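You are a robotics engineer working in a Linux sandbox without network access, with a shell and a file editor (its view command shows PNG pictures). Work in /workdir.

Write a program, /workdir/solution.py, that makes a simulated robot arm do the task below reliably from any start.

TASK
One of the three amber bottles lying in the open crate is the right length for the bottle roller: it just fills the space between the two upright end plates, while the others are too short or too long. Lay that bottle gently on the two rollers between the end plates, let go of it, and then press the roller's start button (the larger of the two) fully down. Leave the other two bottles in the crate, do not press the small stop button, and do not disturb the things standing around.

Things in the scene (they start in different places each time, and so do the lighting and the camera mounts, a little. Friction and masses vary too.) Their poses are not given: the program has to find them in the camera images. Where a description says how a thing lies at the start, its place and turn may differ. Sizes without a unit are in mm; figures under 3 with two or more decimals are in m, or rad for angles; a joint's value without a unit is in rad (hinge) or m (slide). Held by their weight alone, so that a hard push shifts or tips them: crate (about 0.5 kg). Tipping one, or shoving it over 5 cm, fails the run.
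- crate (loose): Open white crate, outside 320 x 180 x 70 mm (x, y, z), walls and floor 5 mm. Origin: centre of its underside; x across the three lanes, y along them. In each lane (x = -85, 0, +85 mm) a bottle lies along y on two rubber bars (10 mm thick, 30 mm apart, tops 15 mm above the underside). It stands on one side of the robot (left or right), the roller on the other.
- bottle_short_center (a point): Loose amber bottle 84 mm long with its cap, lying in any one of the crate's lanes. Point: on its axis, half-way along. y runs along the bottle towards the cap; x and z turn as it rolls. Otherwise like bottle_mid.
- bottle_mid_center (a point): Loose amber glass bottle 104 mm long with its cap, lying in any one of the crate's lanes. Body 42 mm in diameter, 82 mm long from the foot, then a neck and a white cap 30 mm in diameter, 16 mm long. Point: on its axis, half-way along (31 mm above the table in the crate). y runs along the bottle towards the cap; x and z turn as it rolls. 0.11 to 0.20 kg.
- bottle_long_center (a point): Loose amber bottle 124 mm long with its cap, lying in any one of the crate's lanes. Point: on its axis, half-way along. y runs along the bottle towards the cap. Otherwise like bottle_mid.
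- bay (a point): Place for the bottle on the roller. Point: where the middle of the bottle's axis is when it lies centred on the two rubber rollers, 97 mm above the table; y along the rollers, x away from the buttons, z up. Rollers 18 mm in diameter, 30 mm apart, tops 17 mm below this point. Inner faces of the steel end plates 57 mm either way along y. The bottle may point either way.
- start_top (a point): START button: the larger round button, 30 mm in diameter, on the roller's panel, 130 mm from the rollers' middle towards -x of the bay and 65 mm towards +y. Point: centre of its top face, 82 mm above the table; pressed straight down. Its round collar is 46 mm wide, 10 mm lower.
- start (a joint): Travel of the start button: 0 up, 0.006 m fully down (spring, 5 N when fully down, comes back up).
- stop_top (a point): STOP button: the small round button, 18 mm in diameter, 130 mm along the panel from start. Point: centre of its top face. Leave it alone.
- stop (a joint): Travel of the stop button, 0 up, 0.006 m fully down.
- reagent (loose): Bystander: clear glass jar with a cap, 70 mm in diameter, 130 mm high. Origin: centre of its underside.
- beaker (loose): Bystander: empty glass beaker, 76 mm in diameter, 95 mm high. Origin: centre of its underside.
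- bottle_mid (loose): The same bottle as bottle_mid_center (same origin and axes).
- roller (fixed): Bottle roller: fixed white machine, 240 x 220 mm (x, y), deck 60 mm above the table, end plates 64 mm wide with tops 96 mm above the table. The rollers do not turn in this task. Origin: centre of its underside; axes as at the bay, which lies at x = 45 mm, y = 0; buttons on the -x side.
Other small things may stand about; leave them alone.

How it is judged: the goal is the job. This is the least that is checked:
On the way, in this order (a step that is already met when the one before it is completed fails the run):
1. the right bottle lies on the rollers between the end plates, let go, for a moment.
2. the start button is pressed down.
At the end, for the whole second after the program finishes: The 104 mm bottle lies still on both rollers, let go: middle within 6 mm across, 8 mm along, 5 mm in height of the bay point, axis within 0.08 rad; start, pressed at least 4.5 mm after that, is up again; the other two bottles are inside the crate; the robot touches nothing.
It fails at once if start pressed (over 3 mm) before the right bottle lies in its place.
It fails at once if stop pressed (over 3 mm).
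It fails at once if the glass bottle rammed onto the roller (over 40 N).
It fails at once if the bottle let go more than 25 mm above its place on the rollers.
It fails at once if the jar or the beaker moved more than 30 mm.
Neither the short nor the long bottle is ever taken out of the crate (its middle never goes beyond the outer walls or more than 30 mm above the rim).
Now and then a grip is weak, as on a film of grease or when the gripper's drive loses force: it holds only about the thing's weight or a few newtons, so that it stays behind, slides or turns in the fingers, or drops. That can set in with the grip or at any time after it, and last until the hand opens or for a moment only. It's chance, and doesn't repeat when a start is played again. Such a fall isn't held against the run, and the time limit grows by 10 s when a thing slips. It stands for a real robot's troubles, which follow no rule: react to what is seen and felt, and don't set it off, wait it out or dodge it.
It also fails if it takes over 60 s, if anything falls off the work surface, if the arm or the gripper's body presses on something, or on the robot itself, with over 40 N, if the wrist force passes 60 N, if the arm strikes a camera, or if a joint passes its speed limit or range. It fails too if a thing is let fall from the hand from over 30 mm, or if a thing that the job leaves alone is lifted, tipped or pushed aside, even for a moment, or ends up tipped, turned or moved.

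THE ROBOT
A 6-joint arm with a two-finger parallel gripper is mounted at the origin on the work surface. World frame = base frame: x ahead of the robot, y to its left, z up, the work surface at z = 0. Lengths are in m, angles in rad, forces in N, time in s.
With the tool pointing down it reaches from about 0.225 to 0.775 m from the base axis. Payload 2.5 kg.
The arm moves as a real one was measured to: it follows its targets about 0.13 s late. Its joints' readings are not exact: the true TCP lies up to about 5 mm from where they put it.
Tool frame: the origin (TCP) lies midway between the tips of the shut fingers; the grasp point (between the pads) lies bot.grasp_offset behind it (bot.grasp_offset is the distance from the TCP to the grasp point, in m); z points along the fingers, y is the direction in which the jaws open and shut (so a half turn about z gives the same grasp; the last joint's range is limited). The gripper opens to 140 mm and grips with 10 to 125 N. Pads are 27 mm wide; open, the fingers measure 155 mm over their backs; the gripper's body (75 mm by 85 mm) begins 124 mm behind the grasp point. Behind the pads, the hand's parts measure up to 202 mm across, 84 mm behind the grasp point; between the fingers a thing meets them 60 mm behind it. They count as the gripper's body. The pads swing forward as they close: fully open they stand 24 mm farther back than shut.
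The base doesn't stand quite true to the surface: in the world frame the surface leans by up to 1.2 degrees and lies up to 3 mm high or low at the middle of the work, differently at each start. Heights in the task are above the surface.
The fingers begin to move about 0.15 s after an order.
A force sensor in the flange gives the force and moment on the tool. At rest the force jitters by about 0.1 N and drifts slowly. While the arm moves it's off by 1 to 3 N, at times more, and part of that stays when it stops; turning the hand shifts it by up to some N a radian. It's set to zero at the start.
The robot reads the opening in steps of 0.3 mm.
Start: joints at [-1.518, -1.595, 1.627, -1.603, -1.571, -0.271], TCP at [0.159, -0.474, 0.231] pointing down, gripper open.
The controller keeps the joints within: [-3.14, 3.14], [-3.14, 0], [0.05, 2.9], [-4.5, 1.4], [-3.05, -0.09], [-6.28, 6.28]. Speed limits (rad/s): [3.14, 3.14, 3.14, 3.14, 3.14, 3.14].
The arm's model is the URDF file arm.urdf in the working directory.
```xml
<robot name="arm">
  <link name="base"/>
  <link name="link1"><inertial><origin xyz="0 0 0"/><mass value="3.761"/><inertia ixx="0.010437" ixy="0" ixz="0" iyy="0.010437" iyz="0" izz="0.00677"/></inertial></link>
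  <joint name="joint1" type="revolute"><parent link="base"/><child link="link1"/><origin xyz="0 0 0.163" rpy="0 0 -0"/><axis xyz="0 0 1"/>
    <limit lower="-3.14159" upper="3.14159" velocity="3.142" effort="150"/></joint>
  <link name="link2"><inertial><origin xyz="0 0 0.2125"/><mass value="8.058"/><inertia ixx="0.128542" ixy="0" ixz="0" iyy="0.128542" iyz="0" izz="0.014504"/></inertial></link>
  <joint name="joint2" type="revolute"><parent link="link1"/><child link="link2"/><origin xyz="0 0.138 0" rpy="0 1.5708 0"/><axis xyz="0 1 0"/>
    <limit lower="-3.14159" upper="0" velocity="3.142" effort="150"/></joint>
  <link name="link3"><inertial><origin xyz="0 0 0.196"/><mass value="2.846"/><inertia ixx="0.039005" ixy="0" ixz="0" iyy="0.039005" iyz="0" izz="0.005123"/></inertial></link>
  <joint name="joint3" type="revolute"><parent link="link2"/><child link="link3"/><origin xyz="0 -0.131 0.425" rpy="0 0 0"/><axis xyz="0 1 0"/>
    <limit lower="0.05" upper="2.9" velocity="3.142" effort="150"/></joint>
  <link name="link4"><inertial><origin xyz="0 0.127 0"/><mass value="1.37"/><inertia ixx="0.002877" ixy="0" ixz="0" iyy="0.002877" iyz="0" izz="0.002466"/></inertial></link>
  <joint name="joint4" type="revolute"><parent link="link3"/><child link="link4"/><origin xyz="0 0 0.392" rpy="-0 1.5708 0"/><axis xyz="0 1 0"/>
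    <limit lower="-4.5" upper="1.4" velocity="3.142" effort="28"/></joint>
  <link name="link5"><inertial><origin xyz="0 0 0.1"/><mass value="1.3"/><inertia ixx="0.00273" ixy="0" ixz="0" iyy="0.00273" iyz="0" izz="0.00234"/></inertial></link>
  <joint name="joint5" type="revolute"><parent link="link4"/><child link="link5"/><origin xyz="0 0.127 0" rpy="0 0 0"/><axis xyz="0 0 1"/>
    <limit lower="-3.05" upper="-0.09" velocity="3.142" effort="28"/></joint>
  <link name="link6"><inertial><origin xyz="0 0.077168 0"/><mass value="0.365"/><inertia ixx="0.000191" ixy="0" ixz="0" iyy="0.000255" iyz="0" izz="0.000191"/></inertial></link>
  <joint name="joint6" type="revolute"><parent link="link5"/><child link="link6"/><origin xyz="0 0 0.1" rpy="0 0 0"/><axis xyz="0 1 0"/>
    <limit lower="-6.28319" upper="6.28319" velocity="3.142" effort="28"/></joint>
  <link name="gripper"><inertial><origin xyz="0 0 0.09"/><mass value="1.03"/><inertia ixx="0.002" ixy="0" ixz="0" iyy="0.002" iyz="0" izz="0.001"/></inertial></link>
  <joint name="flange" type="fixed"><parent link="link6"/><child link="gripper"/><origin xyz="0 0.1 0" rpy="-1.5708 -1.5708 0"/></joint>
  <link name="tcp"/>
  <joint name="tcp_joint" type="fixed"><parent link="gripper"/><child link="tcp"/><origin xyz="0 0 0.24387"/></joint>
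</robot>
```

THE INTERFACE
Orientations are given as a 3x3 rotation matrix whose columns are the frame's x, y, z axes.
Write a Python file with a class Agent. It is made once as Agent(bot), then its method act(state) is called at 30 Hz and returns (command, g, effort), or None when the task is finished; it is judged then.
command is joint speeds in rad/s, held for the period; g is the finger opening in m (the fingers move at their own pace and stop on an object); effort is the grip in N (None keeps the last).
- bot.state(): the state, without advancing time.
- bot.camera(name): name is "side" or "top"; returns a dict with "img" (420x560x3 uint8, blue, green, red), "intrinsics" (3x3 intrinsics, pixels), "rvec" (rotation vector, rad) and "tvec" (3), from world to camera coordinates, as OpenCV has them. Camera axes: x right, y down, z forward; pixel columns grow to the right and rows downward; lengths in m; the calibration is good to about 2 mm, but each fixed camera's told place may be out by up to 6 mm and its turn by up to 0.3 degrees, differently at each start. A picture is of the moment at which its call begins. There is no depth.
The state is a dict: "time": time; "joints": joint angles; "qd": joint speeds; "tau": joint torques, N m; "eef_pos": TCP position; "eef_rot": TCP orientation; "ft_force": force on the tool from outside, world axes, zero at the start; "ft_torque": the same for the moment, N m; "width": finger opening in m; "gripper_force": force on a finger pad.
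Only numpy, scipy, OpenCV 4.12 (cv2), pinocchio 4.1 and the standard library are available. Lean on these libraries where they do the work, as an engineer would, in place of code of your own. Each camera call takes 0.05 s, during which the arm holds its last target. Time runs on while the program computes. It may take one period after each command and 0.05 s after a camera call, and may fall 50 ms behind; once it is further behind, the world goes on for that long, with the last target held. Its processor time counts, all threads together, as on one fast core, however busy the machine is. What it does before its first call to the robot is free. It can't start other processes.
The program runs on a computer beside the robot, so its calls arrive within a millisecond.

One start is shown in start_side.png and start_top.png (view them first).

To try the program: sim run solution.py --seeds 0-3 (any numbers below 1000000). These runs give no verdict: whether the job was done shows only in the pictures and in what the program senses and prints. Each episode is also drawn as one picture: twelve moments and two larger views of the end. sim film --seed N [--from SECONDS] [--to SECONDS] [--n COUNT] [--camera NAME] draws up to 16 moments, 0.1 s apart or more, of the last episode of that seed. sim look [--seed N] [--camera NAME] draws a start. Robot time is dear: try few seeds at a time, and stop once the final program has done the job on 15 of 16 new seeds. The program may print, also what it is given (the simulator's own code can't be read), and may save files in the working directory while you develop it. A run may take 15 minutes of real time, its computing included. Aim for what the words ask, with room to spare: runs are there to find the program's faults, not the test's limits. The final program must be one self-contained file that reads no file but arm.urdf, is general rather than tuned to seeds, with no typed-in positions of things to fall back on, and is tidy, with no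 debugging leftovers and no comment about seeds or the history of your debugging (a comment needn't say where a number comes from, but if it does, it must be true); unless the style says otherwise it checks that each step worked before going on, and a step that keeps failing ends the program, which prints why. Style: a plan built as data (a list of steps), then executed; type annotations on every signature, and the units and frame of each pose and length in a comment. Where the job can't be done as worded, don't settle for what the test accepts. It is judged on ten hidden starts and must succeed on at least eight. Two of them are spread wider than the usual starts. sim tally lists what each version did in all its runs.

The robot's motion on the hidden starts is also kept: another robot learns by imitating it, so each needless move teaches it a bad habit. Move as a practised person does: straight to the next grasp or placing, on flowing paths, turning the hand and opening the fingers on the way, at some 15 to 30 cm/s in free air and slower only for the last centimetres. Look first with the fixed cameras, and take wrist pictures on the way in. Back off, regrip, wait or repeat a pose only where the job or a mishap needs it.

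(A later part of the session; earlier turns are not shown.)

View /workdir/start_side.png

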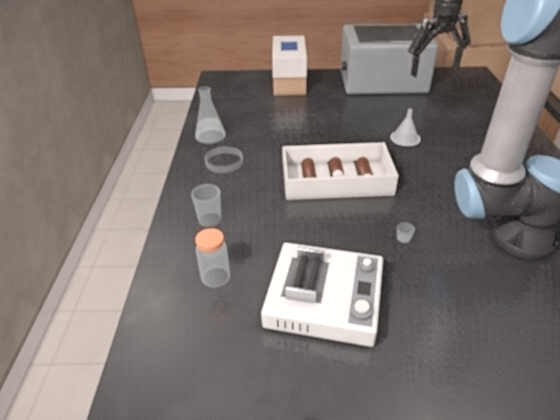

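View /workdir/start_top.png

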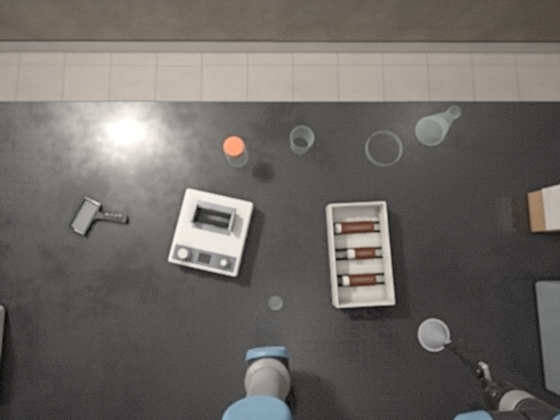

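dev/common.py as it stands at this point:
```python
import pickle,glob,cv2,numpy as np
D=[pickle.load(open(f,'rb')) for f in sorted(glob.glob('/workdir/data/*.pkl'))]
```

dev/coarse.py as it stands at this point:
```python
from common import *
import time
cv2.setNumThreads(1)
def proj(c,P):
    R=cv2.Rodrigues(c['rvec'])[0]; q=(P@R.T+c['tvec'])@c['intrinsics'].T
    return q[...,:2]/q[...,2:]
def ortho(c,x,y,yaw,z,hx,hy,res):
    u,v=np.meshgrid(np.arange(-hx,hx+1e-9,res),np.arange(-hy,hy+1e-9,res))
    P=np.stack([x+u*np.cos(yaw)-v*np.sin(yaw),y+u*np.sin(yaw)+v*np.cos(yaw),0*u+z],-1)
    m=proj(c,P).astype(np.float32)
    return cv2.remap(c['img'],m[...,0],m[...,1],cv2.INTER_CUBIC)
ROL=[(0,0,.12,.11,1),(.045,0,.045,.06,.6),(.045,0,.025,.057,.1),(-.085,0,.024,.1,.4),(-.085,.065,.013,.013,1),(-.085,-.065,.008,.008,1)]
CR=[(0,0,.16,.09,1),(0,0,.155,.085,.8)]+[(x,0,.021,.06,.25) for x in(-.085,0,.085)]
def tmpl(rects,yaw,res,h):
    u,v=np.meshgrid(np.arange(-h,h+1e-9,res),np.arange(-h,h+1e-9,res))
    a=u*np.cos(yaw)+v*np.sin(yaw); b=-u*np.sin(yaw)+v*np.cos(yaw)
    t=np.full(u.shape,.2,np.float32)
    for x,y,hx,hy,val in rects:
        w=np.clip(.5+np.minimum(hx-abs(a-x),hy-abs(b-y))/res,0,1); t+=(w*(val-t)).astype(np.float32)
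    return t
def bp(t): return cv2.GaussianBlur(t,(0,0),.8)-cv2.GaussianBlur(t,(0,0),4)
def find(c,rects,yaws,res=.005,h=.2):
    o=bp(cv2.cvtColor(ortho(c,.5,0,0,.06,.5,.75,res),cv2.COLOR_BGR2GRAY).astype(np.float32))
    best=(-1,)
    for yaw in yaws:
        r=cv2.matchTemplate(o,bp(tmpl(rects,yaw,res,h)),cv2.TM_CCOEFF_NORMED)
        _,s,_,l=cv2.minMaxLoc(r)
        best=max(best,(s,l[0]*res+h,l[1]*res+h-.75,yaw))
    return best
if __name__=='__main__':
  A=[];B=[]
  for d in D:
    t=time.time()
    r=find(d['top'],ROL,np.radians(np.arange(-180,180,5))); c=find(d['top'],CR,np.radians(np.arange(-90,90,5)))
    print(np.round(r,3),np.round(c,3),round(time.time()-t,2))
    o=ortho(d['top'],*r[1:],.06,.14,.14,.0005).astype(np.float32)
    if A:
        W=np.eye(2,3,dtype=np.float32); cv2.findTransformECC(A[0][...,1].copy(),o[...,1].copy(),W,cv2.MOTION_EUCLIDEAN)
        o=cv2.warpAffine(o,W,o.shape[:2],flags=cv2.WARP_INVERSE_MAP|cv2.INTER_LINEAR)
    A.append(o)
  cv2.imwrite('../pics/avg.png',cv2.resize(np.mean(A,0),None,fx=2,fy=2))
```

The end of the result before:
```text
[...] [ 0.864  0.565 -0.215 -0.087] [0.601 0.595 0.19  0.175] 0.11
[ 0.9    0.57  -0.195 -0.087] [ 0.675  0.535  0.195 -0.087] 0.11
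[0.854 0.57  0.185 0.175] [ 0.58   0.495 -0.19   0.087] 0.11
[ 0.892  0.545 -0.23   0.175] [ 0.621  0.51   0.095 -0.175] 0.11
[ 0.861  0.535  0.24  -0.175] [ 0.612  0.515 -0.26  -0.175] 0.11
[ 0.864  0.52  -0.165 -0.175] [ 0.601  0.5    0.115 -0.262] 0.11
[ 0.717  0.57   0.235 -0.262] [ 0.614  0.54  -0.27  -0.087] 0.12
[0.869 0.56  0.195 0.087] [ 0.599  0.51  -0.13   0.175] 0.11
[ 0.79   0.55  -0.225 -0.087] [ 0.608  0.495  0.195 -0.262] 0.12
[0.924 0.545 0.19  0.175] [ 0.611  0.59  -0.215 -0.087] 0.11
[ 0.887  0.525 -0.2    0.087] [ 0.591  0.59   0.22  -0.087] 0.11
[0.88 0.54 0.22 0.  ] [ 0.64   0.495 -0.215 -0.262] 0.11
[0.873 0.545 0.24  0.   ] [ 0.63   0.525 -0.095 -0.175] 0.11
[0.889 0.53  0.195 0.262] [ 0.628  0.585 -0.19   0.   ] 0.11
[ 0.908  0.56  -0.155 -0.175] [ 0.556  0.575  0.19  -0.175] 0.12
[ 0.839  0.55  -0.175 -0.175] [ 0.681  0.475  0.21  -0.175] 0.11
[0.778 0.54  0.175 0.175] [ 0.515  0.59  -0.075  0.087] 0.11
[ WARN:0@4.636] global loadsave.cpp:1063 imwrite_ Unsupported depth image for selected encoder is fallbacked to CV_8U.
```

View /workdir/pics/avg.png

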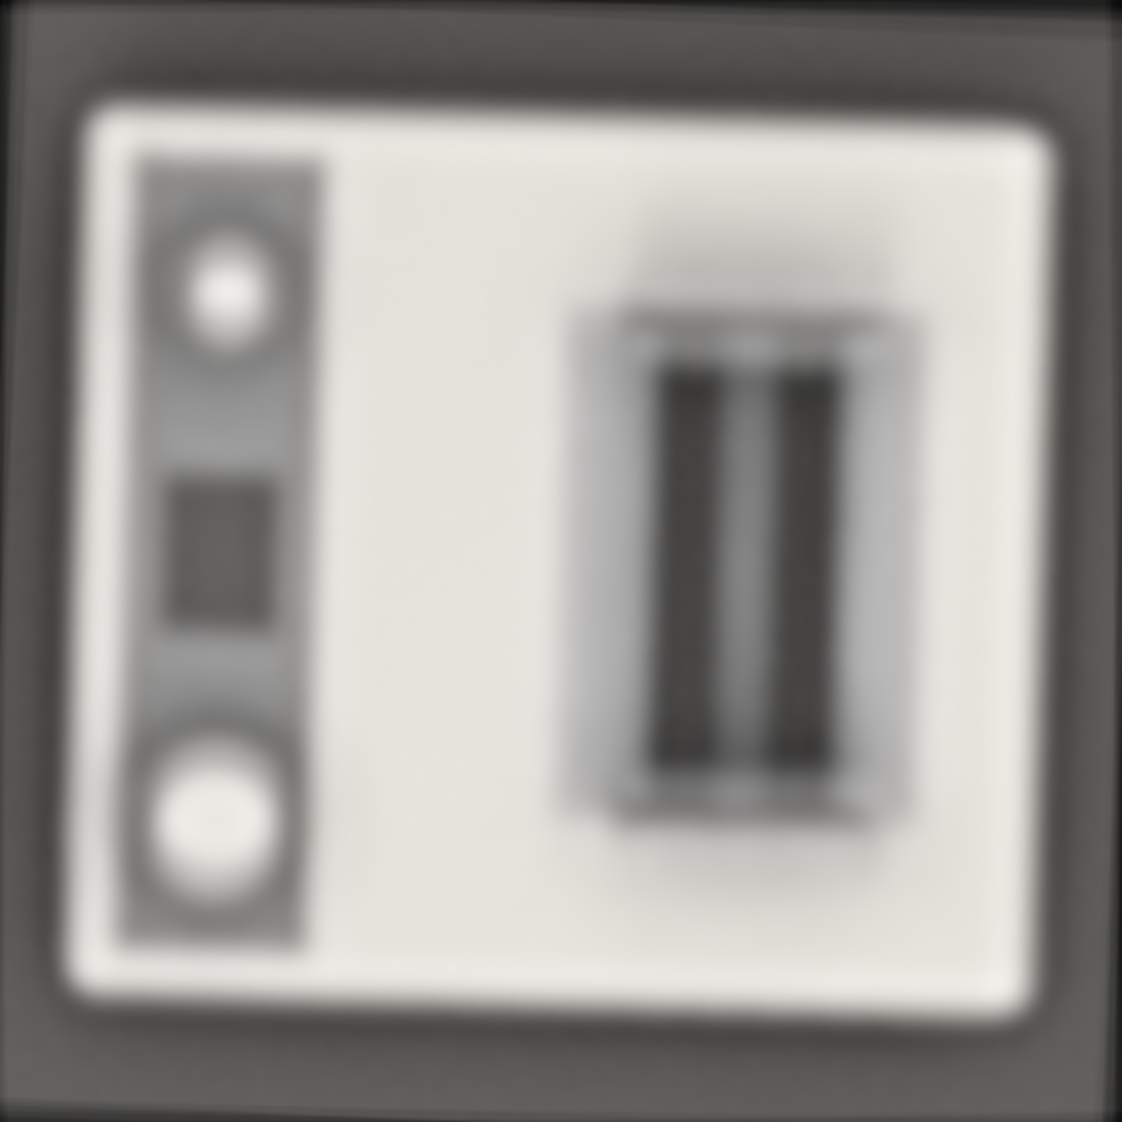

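```bash
cd /workdir/dev; cat > vis.py <<'E'
from __future__ import annotations
import itertools
from dataclasses import dataclass, field, replace
from typing import Any, Callable, Generator
import cv2
import numpy as np
from scipy.ndimage import map_coordinates
from scipy.optimize import least_squares
from scipy.spatial.transform import Rotation
Array = np.ndarray
cv2.setNumThreads(1)
EX, EY, EZ = np.eye(3)

def unit(v): return v / np.linalg.norm(v, axis=-1, keepdims=True)
def rot(v): return cv2.Rodrigues(np.asarray(v,float))[0]

@dataclass(frozen=True)
class Pose:
    rot: Array
    pos: Array
    def apply(s,p): return p@s.rot.T+s.pos
    def inverse(s): return Pose(s.rot.T,-s.rot.T@s.pos)
    def __matmul__(s,o): return Pose(s.rot@o.rot,s.apply(o.pos))
def planar(x,y,yaw,z=0.): return Pose(rot(yaw*EZ),np.array([x,y,z]))

class View:
    def __init__(s,c):
        s.img=c['img']; s.K=c['intrinsics']; s.pose=Pose(rot(c['rvec']),np.ravel(c['tvec']))
        s.grey=cv2.cvtColor(s.img,cv2.COLOR_BGR2GRAY).astype(np.float32)
def project(K,pose,P):
    q=pose.apply(P)@K.T
    return q[...,:2]/q[...,2:]

def line(a,b,dark,step=.008,trim=.006):
    a,b=np.array(a,float),np.array(b,float); L=np.linalg.norm(b-a); t=(b-a)/L
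    s=np.linspace(trim,L-trim,max(2,int(L/step)))
    P=a+s[:,None]*t
    return np.stack([P,np.broadcast_to(t,P.shape),np.broadcast_to(dark,P.shape)],1)
def box_outline(half,top,r,eye):
    c=np.array([0,0,top/2]); h=np.array([*half,top/2])-r; out=[]
    for k in range(3):
        i,j=(k+1)%3,(k+2)%3
        for si,sj in itertools.product((-1,1),repeat=2):
            m=c.copy(); m[i]+=si*h[i]; m[j]+=sj*h[j]
            if (si*(eye-m)[i]>0)==(sj*(eye-m)[j]>0): continue
            t=np.eye(3)[k]; n=unit(np.cross(t,eye-m)); n*=np.sign(n@(m-c))
            out.append((f'box{k}{si:+d}{sj:+d}',line(m-h[k]*t+r*n,m+h[k]*t+r*n,n)))
    return out
def disc(c,r,eye):
    a=np.linspace(0,2*np.pi,16,endpoint=False); n=np.stack([np.cos(a),np.sin(a),0*a],1)
    e=np.stack([c+r*n,np.cross(EZ,n),n],1)
    return e[n@unit(eye-c)<.15]
def roller_edges(eye):
    o=box_outline((.12,.11),.06,.005,eye)
    z=.061
    for s in(-1,1):
        o.append((f'panx{s}',line((-.085+s*.024,-.04,z),(-.085+s*.024,.04,z),-s*EX)))
        o.append((f'rol{s}',line(*[np.array([.045+s*.015,y,.071])+.009*s*unit(np.cross(EY,eye-[.045,0,.071])) for y in(-.045,.02)],-s*EX)))
    o.append(('pany+',line((-.109,.099,z),(-.061,.099,z),-EY)))
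    if eye[1]<.4:o.append(('pany-',line((-.109,-.099,z),(-.061,-.099,z),EY)))
    o.append(('start',disc(np.array([-.085,.065,.082]),.015,eye)))
    return o
def crate_edges(eye):
    return box_outline((.16,.09),.07,0.001,eye)
def match(view,pose,E,reach):
    p=project(view.K,pose,E[:,0]); t=unit(project(view.K,pose,E[:,0]+1e-3*E[:,1])-p)
    n=t[:,::-1]*[1,-1]; n*=np.sign(np.sum(n*(project(view.K,pose,E[:,0]+1e-3*E[:,2])-p),1))[:,None]
    s=np.arange(-reach-.75,reach+.76,.25)
    q=(p[:,None]+s[None,:,None]*n[:,None]).astype(np.float32)
    prof=cv2.remap(view.grey,q[...,0],q[...,1],cv2.INTER_CUBIC)
    g=prof[:,:-4]-prof[:,4:]; s=s[2:-2]
    k=g[:,1:-1].argmax(1)+1; i=np.arange(len(k))
    a,b,c=g[i,k-1],g[i,k],g[i,k+1]
    ok=(b>10)&(b>=a)&(b>=c)
    off=s[k]+.125*(a-c)/np.minimum(a-2*b+c,-1e-6)
    return ok,p+off[:,None]*n,n
MID=np.array([.5,0,0])
def unpack(x,views):
    table=Pose(rot([x[0],x[1],0]),MID+x[2]*EZ)@Pose(np.eye(3),-MID)
    cams=[Pose(rot(x[3+6*i:6+6*i]),x[6+6*i:9+6*i]*1)@v.pose for i,v in enumerate(views)]
    return table,cams,[table@planar(*x[17+3*i:20+3*i]) for i in range(2)]
SIG=np.r_[.009,.009,.002,[.002]*3,[.0025]*3,[.002]*3,[.0025]*3,.3,.3]
def survey(views,r0,c0):
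    x=np.r_[np.zeros(17),r0,c0]
    for reach,use in((5,[0]),(2.5,[0]),(6,[0,1]),(2.5,[0,1]),(1.5,[0,1])):
        _,cams,objs=unpack(x,views); M=[]
        for i in use:
            for j,f in enumerate((roller_edges,crate_edges)):
                pose=cams[i]@objs[j]; G=f(pose.inverse().pos); E=np.concatenate([g[1] for g in G]); lab=np.concatenate([[g[0]]*len(g[1]) for g in G])
                ok,q,n=match(views[i],pose,E,reach if i==use[-1] else 2)
                M.append((i,j,E[ok,0],q[ok],n[ok],lab[ok]))
        def parts(x):
            _,cams,objs=unpack(x,views)
            return [np.sum((project(views[i].K,cams[i]@objs[j],P)-q)*n,1)+x[15+i] for i,j,P,q,n,_ in M]
        def res(x):
            r=np.concatenate(parts(x))/.4
            return np.r_[np.sign(r)*np.sqrt(np.log1p(r*r))*.6,x[:17]/SIG]
        x=least_squares(res,x,method='lm',x_scale=np.r_[SIG,[.01]*6],max_nfev=150,ftol=1e-3).x
    return x,M,parts(x)
if __name__=='__main__':
    from coarse import *
    import collections
    S=collections.defaultdict(list); X=[]
    for d in D:
        r=find(d['top'],ROL,np.radians(np.arange(-180,180,5))); c=find(d['top'],CR,np.radians(np.arange(-90,90,5)))
        t=time.time()
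        x,M,R=survey([View(d['top']),View(d['side'])],r[1:],c[1:]); X.append(x)
        print(np.round(x[:3]*1e3,1),np.round(x[3:15]*1e3,1),np.round(x[15:17],2),[round(float(np.median(abs(r))),2) for r in R],[len(r) for r in R],round(time.time()-t,2))
        for m,r in zip(M,R):
            for l in set(m[5]): S[m[0],m[1],str(l)].append(np.median(r[m[5]==l]))
    for k in sorted(S): print(k,len(S[k]),np.round([np.mean(S[k]),np.std(S[k])],2))
    np.save('X.npy',X); print(np.mean(X,0)[:17].round(4),np.std(X,0)[:17].round(4))
E
python3 -c "import numpy;numpy.set_printoptions(linewidth=200,suppress=True);import runpy;runpy.run_path('vis.py',run_name='__main__')"
```

```text
[18.1  3.3  3.8] [ 1.7  0.8  1.4  1.4 -1.9 -3.7 -0.   0.5 -1.6  1.3 -0.7 -2.3] [0.29 0.15] [0.11, 0.2, 0.39, 0.21] [184, 138, 156, 138] 0.13
[-6.9 13.8  2.7] [-0.6 -2.2 -1.4 -2.4  0.8 -5.6  0.9  0.4  0.1 -1.7 -0.6  2.6] [0.33 0.39] [0.21, 0.1, 0.19, 0.11] [179, 138, 144, 123] 0.12
[ -8.4 -20.3   2.6] [ 0.6  1.8 -0.4  2.4 -0.2 -4.1 -0.8 -0.1  0.5 -0.3  1.5 -2. ] [0.33 0.45] [0.22, 0.19, 0.16, 0.13] [180, 138, 143, 138] 0.11
[9.5 0.7 2.8] [ 0.2  1.1  2.6  0.3 -0.6 -4.9 -1.5 -2.1 -1.8 -0.1  0.6  0.2] [0.28 0.41] [0.17, 0.13, 0.14, 0.1] [179, 138, 143, 138] 0.1
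[ 17.8 -15.4   2.2] [-0.   1.3 -0.4  2.5  0.8 -2.7 -1.1 -0.5  0.3 -1.2  0.9 -2.4] [0.27 0.05] [0.13, 0.44, 0.27, 0.2] [184, 138, 171, 138] 0.11
[4.  9.7 2.8] [-0.5  0.9  2.3  1.1  0.8 -2.5  0.7 -2.  -2.1 -1.1 -0.8 -2.2] [0.19 0.14] [0.14, 0.25, 0.2, 0.17] [184, 138, 160, 131] 0.12
[  7.  -15.9   2.9] [ 0.4  1.2  1.   0.7  0.6 -5.1 -1.5 -1.6 -1.  -1.3  0.9 -0.4] [0.16 0.37] [0.26, 0.13, 0.17, 0.16] [179, 138, 152, 137] 0.1
[1.2 8.2 4.4] [ 0.5  0.4  0.3  1.2 -0.9 -3.2  1.9  0.6 -0.8  0.5 -2.1 -3.1] [0.37 0.1 ] [0.26, 0.23, 0.24, 0.19] [184, 138, 161, 128] 0.11
[10.   5.6  5. ] [-0.4  2.3 -1.4  2.7  0.7 -2.6  0.7  1.   0.  -0.8 -2.5 -5.4] [0.03 0.27] [0.15, 0.5, 0.27, 0.25] [184, 138, 160, 138] 0.12
[-11.1  12.3   1.3] [ 1.3  1.3  1.9  0.6 -2.2 -5.6 -2.4 -0.4 -1.6  1.1  3.3  1.9] [0.29 0.25] [0.27, 0.25, 0.21, 0.16] [180, 138, 133, 130] 0.12
[12.6 15.1  3.6] [ 0.1  2.4  1.9  2.8 -0.7 -3.5 -0.9 -0.7 -1.8  0.4  0.2 -3.3] [0.36 0.33] [0.2, 0.24, 0.46, 0.16] [184, 138, 149, 138] 0.12
[-17.6 -11.2   1.5] [ 0.7  0.4  3.8 -0.4 -0.6 -2.5  0.7 -2.8 -2.4  0.2 -0.1  0.5] [0.21 0.22] [0.14, 0.32, 0.31, 0.21] [179, 138, 149, 130] 0.12
[-1.3 -3.9  2.2] [-2.4  0.6  0.1  1.2  3.  -3.2  0.2 -2.7  0.  -3.4  0.2 -1.6] [0.32 0.22] [0.12, 0.14, 0.19, 0.15] [184, 138, 150, 138] 0.09
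[-5.1 12.7  4.3] [ 1.9  0.1  1.  -1.4 -2.4 -6.8 -0.5  1.  -1.6  1.5 -0.5  1.3] [0.25 0.53] [0.32, 0.16, 0.17, 0.12] [157, 138, 150, 138] 0.1
[-17.1 -11.4   2.5] [-0.9 -0.9 -0.3 -1.1  1.  -5.8  0.4 -1.4  0.6 -1.7  0.6  2. ] [0.31 0.32] [0.18, 0.19, 0.18, 0.12] [180, 138, 147, 138] 0.1
[20.3 -3.7  1.1] [ 0.6  0.2 -0.1  1.6 -0.8 -0.5 -0.2  0.7  0.2  0.7  0.1 -2. ] [0.11 0.14] [0.18, 0.25, 0.2, 0.14] [184, 138, 161, 130] 0.11
[-18.2  -2.5   2. ] [-0.8 -1.6  0.4 -2.5  0.9 -5.2  0.5 -1.6 -0.2 -1.8  0.1  3. ] [ 0.33 -0.21] [0.1, 0.12, 0.32, 0.22] [180, 138, 136, 97] 0.11
[20.7 -7.6  3.7] [-1.1 -0.5  0.3 -0.   2.1 -0.   2.8 -1.3 -0.6 -2.1 -4.6 -3.9] [0.15 0.01] [0.12, 0.41, 0.38, 0.18] [184, 138, 158, 138] 0.11
[  0.6 -15.2   1.7] [ 0.4  1.2 -0.1  0.9 -0.6 -4.  -1.8 -0.3  0.5  0.1  1.7  0.1] [0.17 0.47] [0.24, 0.25, 0.24, 0.18] [179, 138, 162, 138] 0.11
[ -5.  -11.5   1.9] [-0.4 -0.7 -0.  -1.8  0.2 -3.4  0.2 -1.   0.4 -0.8 -0.9  1.6] [0.24 0.1 ] [0.19, 0.22, 0.25, 0.22] [179, 122, 130, 129] 0.1
[-22.3 -10.6   3. ] [-1.1  0.7 -0.6  0.6  0.9 -6.7 -0.7 -1.3  0.8 -1.8  1.7  0.9] [0.28 0.47] [0.13, 0.23, 0.27, 0.18] [180, 138, 141, 138] 0.13
[-2.7  7.   3.7] [ 2.2 -0.7  0.2 -0.3 -2.8 -4.4  1.3  2.1 -0.8  2.2 -1.1 -0.3] [0.21 0.05] [0.14, 0.42, 0.23, 0.17] [183, 138, 170, 138] 0.11
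[-3.8 -6.6  3. ] [ 0.5  1.1  1.8  1.1 -0.3 -1.6  1.4 -1.1 -1.4  0.2 -1.6 -2.8] [0.12 0.14] [0.16, 0.38, 0.32, 0.17] [184, 138, 168, 133] 0.1
[-13.4   6.    1.8] [ 1.4  0.8  1.2  0.1 -0.2 -3.5 -0.3 -0.2 -2.2 -0.3  0.6  0.3] [0.4 0.1] [0.28, 0.34, 0.16, 0.23] [180, 122, 145, 122] 0.1
(0, 0, 'box0+1+1') 13 [0.02 0.08]
(0, 0, 'box0+1-1') 11 [0.16 0.32]
(0, 0, 'box0-1+1') 11 [0.03 0.13]
(0, 0, 'box0-1-1') 13 [0.86 0.66]
(0, 0, 'box1+1+1') 24 [0.   0.14]
(0, 0, 'box1+1-1') 11 [-0.06  0.18]
(0, 0, 'box1-1-1') 13 [0.09 0.22]
(0, 0, 'box2+1+1') 11 [0.06 0.24]
(0, 0, 'box2+1-1') 13 [0.38 0.36]
(0, 0, 'box2-1+1') 10 [0.15 0.29]
(0, 0, 'box2-1-1') 14 [0.34 0.35]
(0, 0, 'panx-1') 24 [0.13 0.17]
(0, 0, 'panx1') 24 [0.18 0.17]
(0, 0, 'pany+') 24 [0.04 0.22]
(0, 0, 'pany-') 24 [0.08 0.18]
(0, 0, 'rol-1') 24 [0.08 0.26]
(0, 0, 'rol1') 24 [-0.22  0.37]
(0, 0, 'start') 24 [0.22 0.14]
(0, 1, 'box0+1+1') 13 [0.02 0.21]
(0, 1, 'box0+1-1') 11 [0.16 0.51]
(0, 1, 'box0-1+1') 13 [-0.17  0.17]
(0, 1, 'box0-1-1') 11 [0.3  0.38]
(0, 1, 'box1+1+1') 24 [-0.3   0.23]
(0, 1, 'box1+1-1') 21 [-0.3   0.26]
(0, 1, 'box1-1-1') 3 [-0.19  0.09]
(0, 1, 'box2+1+1') 11 [-0.12  0.21]
(0, 1, 'box2+1-1') 11 [-0.55  0.22]
(0, 1, 'box2-1+1') 10 [-0.06  0.12]
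(0, 1, 'box2-1-1') 12 [-0.26  0.28]
(1, 0, 'box0+1-1') 21 [1.29 0.76]
(1, 0, 'box0-1+1') 24 [0.04 0.18]
(1, 0, 'box1+1+1') 15 [0.21 0.27]
(1, 0, 'box1+1-1') 22 [0.02 0.09]
(1, 0, 'box1-1+1') 9 [0.42 0.57]
(1, 0, 'box1-1-1') 2 [0.05 0.17]
(1, 0, 'box2+1+1') 13 [0.26 0.41]
(1, 0, 'box2+1-1') 9 [0.36 0.44]
(1, 0, 'box2-1+1') 20 [0.2  0.31]
(1, 0, 'box2-1-1') 2 [0.1  0.06]
(1, 0, 'panx-1') 24 [0.06 0.33]
(1, 0, 'panx1') 24 [0.37 0.22]
(1, 0, 'pany+') 24 [0.57 0.55]
(1, 0, 'rol-1') 23 [-0.16  0.38]
(1, 0, 'rol1') 24 [-0.09  0.61]
(1, 0, 'start') 24 [0.45 0.28]
(1, 1, 'box0+1-1') 24 [-0.24  0.23]
(1, 1, 'box0-1+1') 24 [-0.11  0.12]
(1, 1, 'box1+1+1') 20 [-0.24  0.25]
(1, 1, 'box1+1-1') 24 [-0.12  0.1 ]
(1, 1, 'box1-1+1') 3 [0.14 0.23]
(1, 1, 'box2+1+1') 21 [0.17 0.74]
(1, 1, 'box2+1-1') 3 [0.32 0.28]
(1, 1, 'box2-1+1') 23 [0.13 0.18]
[-0.0005 -0.0017  0.0028  0.0002  0.0005  0.0007  0.0005 -0.0001 -0.0038  0.     -0.0006 -0.0007 -0.0004 -0.0001 -0.0007  0.2512  0.2289] [0.0126 0.0106 0.001  0.0011 0.0011 0.0012 0.0015 0.0013 0.0017 0.0012 0.0012 0.001  0.0013 0.0016 0.0022 0.0902 0.1757]
```

```bash
cd /workdir/dev; cat > glob_fit.py <<'E'
from vis import *
from coarse import *
import collections
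np.set_printoptions(linewidth=200,suppress=True,precision=3)
X=np.load('X.npy'); A=[]
for d,x in zip(D,X):
    V=[View(d['top']),View(d['side'])]
    x,M,R=survey(V,x[17:20],x[20:23]); A.append((V,x,M))
names='f0 f1 k0 k1 du0 dv0 du1 dv1 cratebias0 cratebias1 rolbottom cratetop cratebottom roltop innerb0 innerb1'.split()
GS=np.array([.02,.02,.05,.05,1,1,1,1,1,1,.01,.003,.003,.003,1,1])
def res(x,g,V,M):
    _,cams,objs=unpack(x,V); o=[]
    for i,j,P,q,n,lab in M:
        P=P.copy(); box=np.char.startswith(lab,'box')
        if j==0: P[:,2]+=box*(g[10]*(1-P[:,2]/.06)+g[13]*P[:,2]/.06)
        else: P[:,2]+=g[12]*(1-P[:,2]/.07)+g[11]*P[:,2]/.07
        c=(cams[i]@objs[j]).apply(P); u=c[:,:2]/c[:,2:]; u=u*(1+g[i]+g[2+i]*np.sum(u*u,1,keepdims=True))
        p=u*V[i].K[0,0]+V[i].K[:2,2]+g[4+2*i:6+2*i]
        o.append(np.sum((p-q)*n,1)+x[15+i]+j*g[8+i]+(~box)*g[14+i])
    r=np.concatenate(o)/.4
    return np.r_[np.sign(r)*np.sqrt(np.log1p(r*r))*.6,x[:17]/SIG]
from scipy.optimize._numdiff import approx_derivative as ad
for free in (list(range(16)),[2,3,8,9,10,14,15],[8,9,10,14,15],[0,1,8,9,10,14,15],[]):
  g=np.zeros(16); xs=[a[1].copy() for a in A]; S=np.where(np.isin(np.arange(16),free),GS,1e-7)
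  for it in range(6):
    H=np.diag(1/S**2); b=-g/S**2; K=[];cost=0
    for (V,_,M),x in zip(A,xs):
        f=lambda z:res(z[:23],z[23:],V,M); z=np.r_[x,g]; r=f(z); J=ad(f,z,method='2-point',abs_step=1e-6); Jx,Jg=J[:,:23],J[:,23:]
        Pi=np.linalg.pinv(Jx); Q=Jg-Jx@(Pi@Jg); H+=Q.T@Q; b-=Q.T@r; K.append((Pi@r,Pi@Jg)); cost+=r@r
    dg=np.linalg.solve(H,b); g+=dg
    for x,(a,B) in zip(xs,K): x-=a+B@dg
  print(round(cost),{n:(round(float(v),4),round(float(s),4)) for n,v,s in zip(names,g,np.sqrt(np.diag(np.linalg.inv(H)))) if s>1e-6})
  print(np.mean(xs,0)[:17]*np.r_[[1e3]*15,1,1]); print(np.std(xs,0)[:17]*np.r_[[1e3]*15,1,1])
E
python3 glob_fit.py
```

```text
1790 {'f0': (0.0076, 0.001), 'f1': (0.0041, 0.0013), 'k0': (-0.0378, 0.0074), 'k1': (-0.0131, 0.0069), 'du0': (-1.0034, 0.4167), 'dv0': (-1.1248, 0.3316), 'du1': (-1.4588, 0.3435), 'dv1': (0.6004, 0.4045), 'cratebias0': (0.3358, 0.0237), 'cratebias1': (0.4727, 0.0463), 'rolbottom': (0.0069, 0.0003), 'cratetop': (0.0019, 0.0004), 'cratebottom': (0.0019, 0.0004), 'roltop': (0.0023, 0.0003), 'innerb0': (0.0714, 0.0362), 'innerb1': (-0.0011, 0.0526)}
[-0.035  2.137 -0.123 -0.075  0.092  0.196  0.247  0.2    0.004 -0.054 -0.112 -0.228 -0.098  0.291 -0.048  0.076  0.062]
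[10.191 10.714  1.037  1.141  1.087  1.597  1.294  1.432  1.219  1.073  1.285  1.196  1.341  1.296  1.523  0.085  0.109]
1983 {'k0': (0.0036, 0.0065), 'k1': (-0.0119, 0.0054), 'cratebias0': (0.3623, 0.0215), 'cratebias1': (0.395, 0.0265), 'rolbottom': (0.0057, 0.0003), 'innerb0': (-0.0816, 0.0331), 'innerb1': (-0.3108, 0.0362)}
[ 1.259 -1.044  1.244  0.214  0.01   0.881 -0.121 -0.038 -2.068 -0.022 -0.637 -0.775 -0.18   0.017  0.199  0.212  0.256]
[10.326 10.669  1.086  1.138  1.082  1.599  1.302  1.442  1.302  1.054  1.267  1.216  1.361  1.267  1.53   0.087  0.1  ]
1987 {'cratebias0': (0.3639, 0.0214), 'cratebias1': (0.392, 0.0264), 'rolbottom': (0.0057, 0.0003), 'innerb0': (-0.0873, 0.0301), 'innerb1': (-0.3018, 0.0358)}
[ 1.15  -0.837  1.19   0.211 -0.159  0.841 -0.313 -0.051 -2.297 -0.082 -0.628 -0.739 -0.204  0.132  0.547  0.217  0.253]
[10.272 10.673  1.093  1.137  1.081  1.6    1.293  1.442  1.307  1.057  1.27   1.213  1.361  1.268  1.519  0.086  0.1  ]
1908 {'f0': (0.0077, 0.0008), 'f1': (0.0016, 0.0008), 'cratebias0': (0.3243, 0.0214), 'cratebias1': (0.3576, 0.0265), 'rolbottom': (0.0061, 0.0003), 'innerb0': (0.1032, 0.0355), 'innerb1': (-0.2137, 0.0384)}
[-0.252 -0.3    0.149  0.235 -0.072  1.125 -0.077 -0.061  0.054  0.415 -0.617 -0.846  0.16  -0.252 -0.078  0.061  0.19 ]
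[10.576 10.678  1.05   1.135  1.072  1.596  1.308  1.437  1.251  1.064  1.271  1.214  1.349  1.301  1.531  0.091  0.103]
2790 {}
[-0.427 -1.64   2.795  0.156  0.532  0.669  0.497 -0.055 -3.83   0.044 -0.589 -0.701 -0.387 -0.092 -0.706  0.25   0.237]
[12.575 10.627  1.004  1.057  1.12   1.243  1.474  1.347  1.652  1.199  1.229  0.996  1.302  1.536  2.132  0.092  0.171]
```

```bash
cd /workdir/dev; mkdir -p ../logs; python3 - <<'E'
v=open('vis.py').read().split("if __name__")[0]
v=v.replace("def box_outline(half,top,r,eye):\n    c=np.array([0,0,top/2]); h=np.array([*half,top/2])-r","def box_outline(half,bot,top,r,eye):\n    c=np.array([0,0,(bot+top)/2]); h=np.array([*half,(top-bot)/2])-r")
v=v.replace("(.12,.11),.06,.005","(.12,.11),.006,.06,.005").replace("(.16,.09),.07,0.001","(.1605,.0905),0,.0705,0.").replace("[.002]*3,[.0025]*3,[.002]*3","[.002]*3,.0025,.0025,.007,[.002]*3")
open('vis2.py','w').write(v)
c=open('coarse.py').read().split("if __name__")[0].replace("from common import *","")
open('proto.py','w').write(v+c+'''
import pinocchio as pin, pickle
DT=1/30
class Agent:
    def __init__(s,bot):
        s.bot=bot; s.m=pin.buildModelFromUrdf('arm.urdf'); s.d=s.m.createData(); s.f=s.m.getFrameId('tcp'); s.gen=s.run(); s.g=.14; s.log=[]; s.pics=[]; s.tag=''
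    def ik(s,R,p):
        q=s.q.copy()
        for _ in range(3):
            J=pin.computeFrameJacobian(s.m,s.d,q,s.f,pin.LOCAL_WORLD_ALIGNED); pin.framesForwardKinematics(s.m,s.d,q); T=s.d.oMf[s.f]
            q+=np.linalg.solve(J,np.r_[p-T.translation,pin.log3(R@T.rotation.T)])
        return q
    def act(s,st):
        s.st=st
        if not s.log: s.q=st['joints'].copy(); s.p=st['eef_pos'].copy(); s.R=st['eef_rot'].copy()
        s.log.append((s.tag,s.p.copy(),s.q.copy(),s.g,st))
        try: next(s.gen)
        except StopIteration:
            pickle.dump(dict(log=s.log,pics=s.pics,info=s.info),open(f'/workdir/logs/{time.time_ns()}.pkl','wb')); return None
        q=s.ik(s.R,s.p); u=(q-s.q)/DT; s.q=q
        return u,s.g,30
    def go(s,p,R,v=.25):
        p0,R0=s.p.copy(),s.R.copy(); w=pin.log3(R@R0.T); n=max(12,int(1.6*np.linalg.norm(p-p0)/v/DT))
        for i in range(1,n+1):
            a=i/n; a=a*a*(3-2*a); s.p=p0+a*(p-p0); s.R=rot(a*w)@R0; yield
    def wait(s,t):
        for _ in range(int(t/DT)): yield
    def pic(s):
        s.pics.append((s.tag,s.bot.state(),s.bot.camera('top'),s.bot.camera('side')))
    def run(s):
        s.pic(); top,side=s.pics[0][2:]
        r=find(top,ROL,np.radians(np.arange(-180,180,5))); c=find(top,CR,np.radians(np.arange(-90,90,5)))
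        V=[View(top),View(side)]; x,_,_=survey(V,r[1:],c[1:]); table,cams,(rol,cr)=unpack(x,V)
        am=top['img'][...,2].astype(np.float32)-top['img'][...,1]; B=[]
        for lx in(-.085,0,.085):
            u,y=np.meshgrid(np.linspace(-.008,.008,5),np.arange(-.085,.085,.0005)); P=np.stack([lx+u,y,0*u+.048],-1)
            q=project(V[0].K,cams[0]@cr,P).astype(np.float32); pr=cv2.remap(am,q[...,0],q[...,1],cv2.INTER_LINEAR).mean(1)
            k=y[pr>(pr.min()+np.percentile(pr,80))/2,0]; B.append((k[-1]-k[0],lx,(k[-1]+k[0])/2+.008))
        B.sort(); print(np.round(B,4)); _,lx,ly=B[1]; s.info=(x,B)
        T=np.diag([1.,-1,-1])@rot(EZ*np.pi/2); T=np.stack([-EY,-EX,-EZ],1)
        s.g=.076; s.tag='approach'
        G=np.array([lx,ly-.008,.031-.014])
        yield from s.go(cr.apply(G+.12*EZ),cr.rot@T)
        s.tag='down'; yield from s.go(cr.apply(G),s.R,.1); yield from s.wait(.4); s.pic()
        s.tag='close'; s.g=0; yield from s.wait(1.2); s.pic()
        s.tag='lift'; yield from s.go(cr.apply(G+.115*EZ),s.R,.15); yield from s.wait(.4); s.pic()
        G=np.array([.045,-.008,.097-.014])
        s.tag='carry'; yield from s.go(rol.apply(G+.045*EZ),rol.rot@T); yield from s.wait(.4); s.pic()
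        def touch(lim,v):
            f0=s.st['ft_force'][2]
            for i in range(90):
                s.p=s.p-v*DT*table.rot[:,2]; yield
                if s.st['ft_force'][2]-f0>lim: break
        s.tag='lower'; yield from s.go(rol.apply(G+.026*EZ),s.R,.1); yield from s.wait(.3)
        s.tag='touch'; yield from touch(3,.015); s.tag='held'; yield from s.wait(.5); s.pic(); print('seat',rol.inverse().apply(s.st['eef_pos'])-G, s.st['ft_force'])
        s.tag='open'; s.g=.07; yield from s.wait(.8)
        s.tag='up'; yield from s.go(rol.apply(G+.06*EZ),s.R,.15); s.g=0
        S=np.array([-.085,.065,.082]); s.tag='tobutton'; yield from s.go(rol.apply(S+.05*EZ),s.R,.2); yield from s.wait(.3); s.pic()
        yield from s.go(rol.apply(S+.012*EZ),s.R,.1); yield from s.wait(.3)
        s.tag='press'; yield from touch(8,.012); s.tag='pressed'; yield from s.wait(.5); print('btn',rol.inverse().apply(s.st['eef_pos'])-S, s.st['ft_force'])
        s.tag='away'; yield from s.go(rol.apply(S+.05*EZ),s.R,.15)
''')
E
cd ..; sim run dev/proto.py --seeds 0-3
```

```text
seed 0: ran (23.27 s, 0.14 s of it while the program computed)
  peaks (forces smoothed over 0.04 s; joint_speed as a share of its limit): {'wrist_N': 35.41, 'joint_speed': 0.23}
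  printed:
    [[ 0.066   0.      0.001 ]
     [ 0.0845  0.085  -0.0077]
     [ 0.105  -0.085   0.003 ]]
    seat [ 1.02905864e-04 -5.83950631e-05  2.15323041e-03] [-9.73997282  3.83001876 23.87776385]
    btn [ 0.00032011 -0.00018627 -0.00246176] [-11.46668286   6.1019837   33.5122674 ]
seed 1: ran (22.89 s, 0.19 s of it while the program computed)
  peaks (forces smoothed over 0.04 s; joint_speed as a share of its limit): {'wrist_N': 26.12, 'joint_speed': 0.17}
  printed:
    [[ 0.0655 -0.085   0.0053]
     [ 0.084   0.     -0.0035]
     [ 0.104   0.085  -0.0055]]
    seat [7.11104587e-04 5.25615077e-05 5.56029067e-04] [-1.07846725 -0.94126051 10.1913563 ]
    btn [ 0.00025085  0.00012083 -0.00214463] [-10.43796673  -5.01277231  24.65963746]
seed 2: ran (24.52 s, 0.16 s of it while the program computed)
  peaks (forces smoothed over 0.04 s; joint_speed as a share of its limit): {'wrist_N': 34.11, 'joint_speed': 0.28}
  printed:
    [[ 0.065   0.     -0.005 ]
     [ 0.085  -0.085  -0.002 ]
     [ 0.1035  0.085  -0.0057]]
    seat [1.04975688e-04 7.75821946e-07 2.91173136e-03] [-9.50714932  3.5365669  20.4974497 ]
    btn [ 4.06295921e-04 -5.89568585e-05 -5.25039239e-03] [-12.65139792   4.26602169  31.87319324]
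seed 3: ran (23.24 s, 0.14 s of it while the program computed)
  peaks (forces smoothed over 0.04 s; joint_speed as a share of its limit): {'wrist_N': 34.51, 'joint_speed': 0.18}
  printed:
    [[ 0.0645 -0.085  -0.0022]
     [ 0.084   0.085   0.004 ]
     [ 0.104   0.      0.0045]]
    seat [1.15001673e-04 5.80927733e-05 1.90772848e-03] [-11.99876006  -2.04261199  22.22796843]
    btn [ 0.00032005  0.00021746 -0.0079873 ] [-13.13509796  -4.88660821  31.77020319]
seed 0 drawn, picture: /workdir/pics/film_28_0.png
seed 1 drawn, picture: /workdir/pics/film_28_1.png
seed 2 drawn, picture: /workdir/pics/film_28_2.png
seed 3 drawn, picture: /workdir/pics/film_28_3.png
4 run
```

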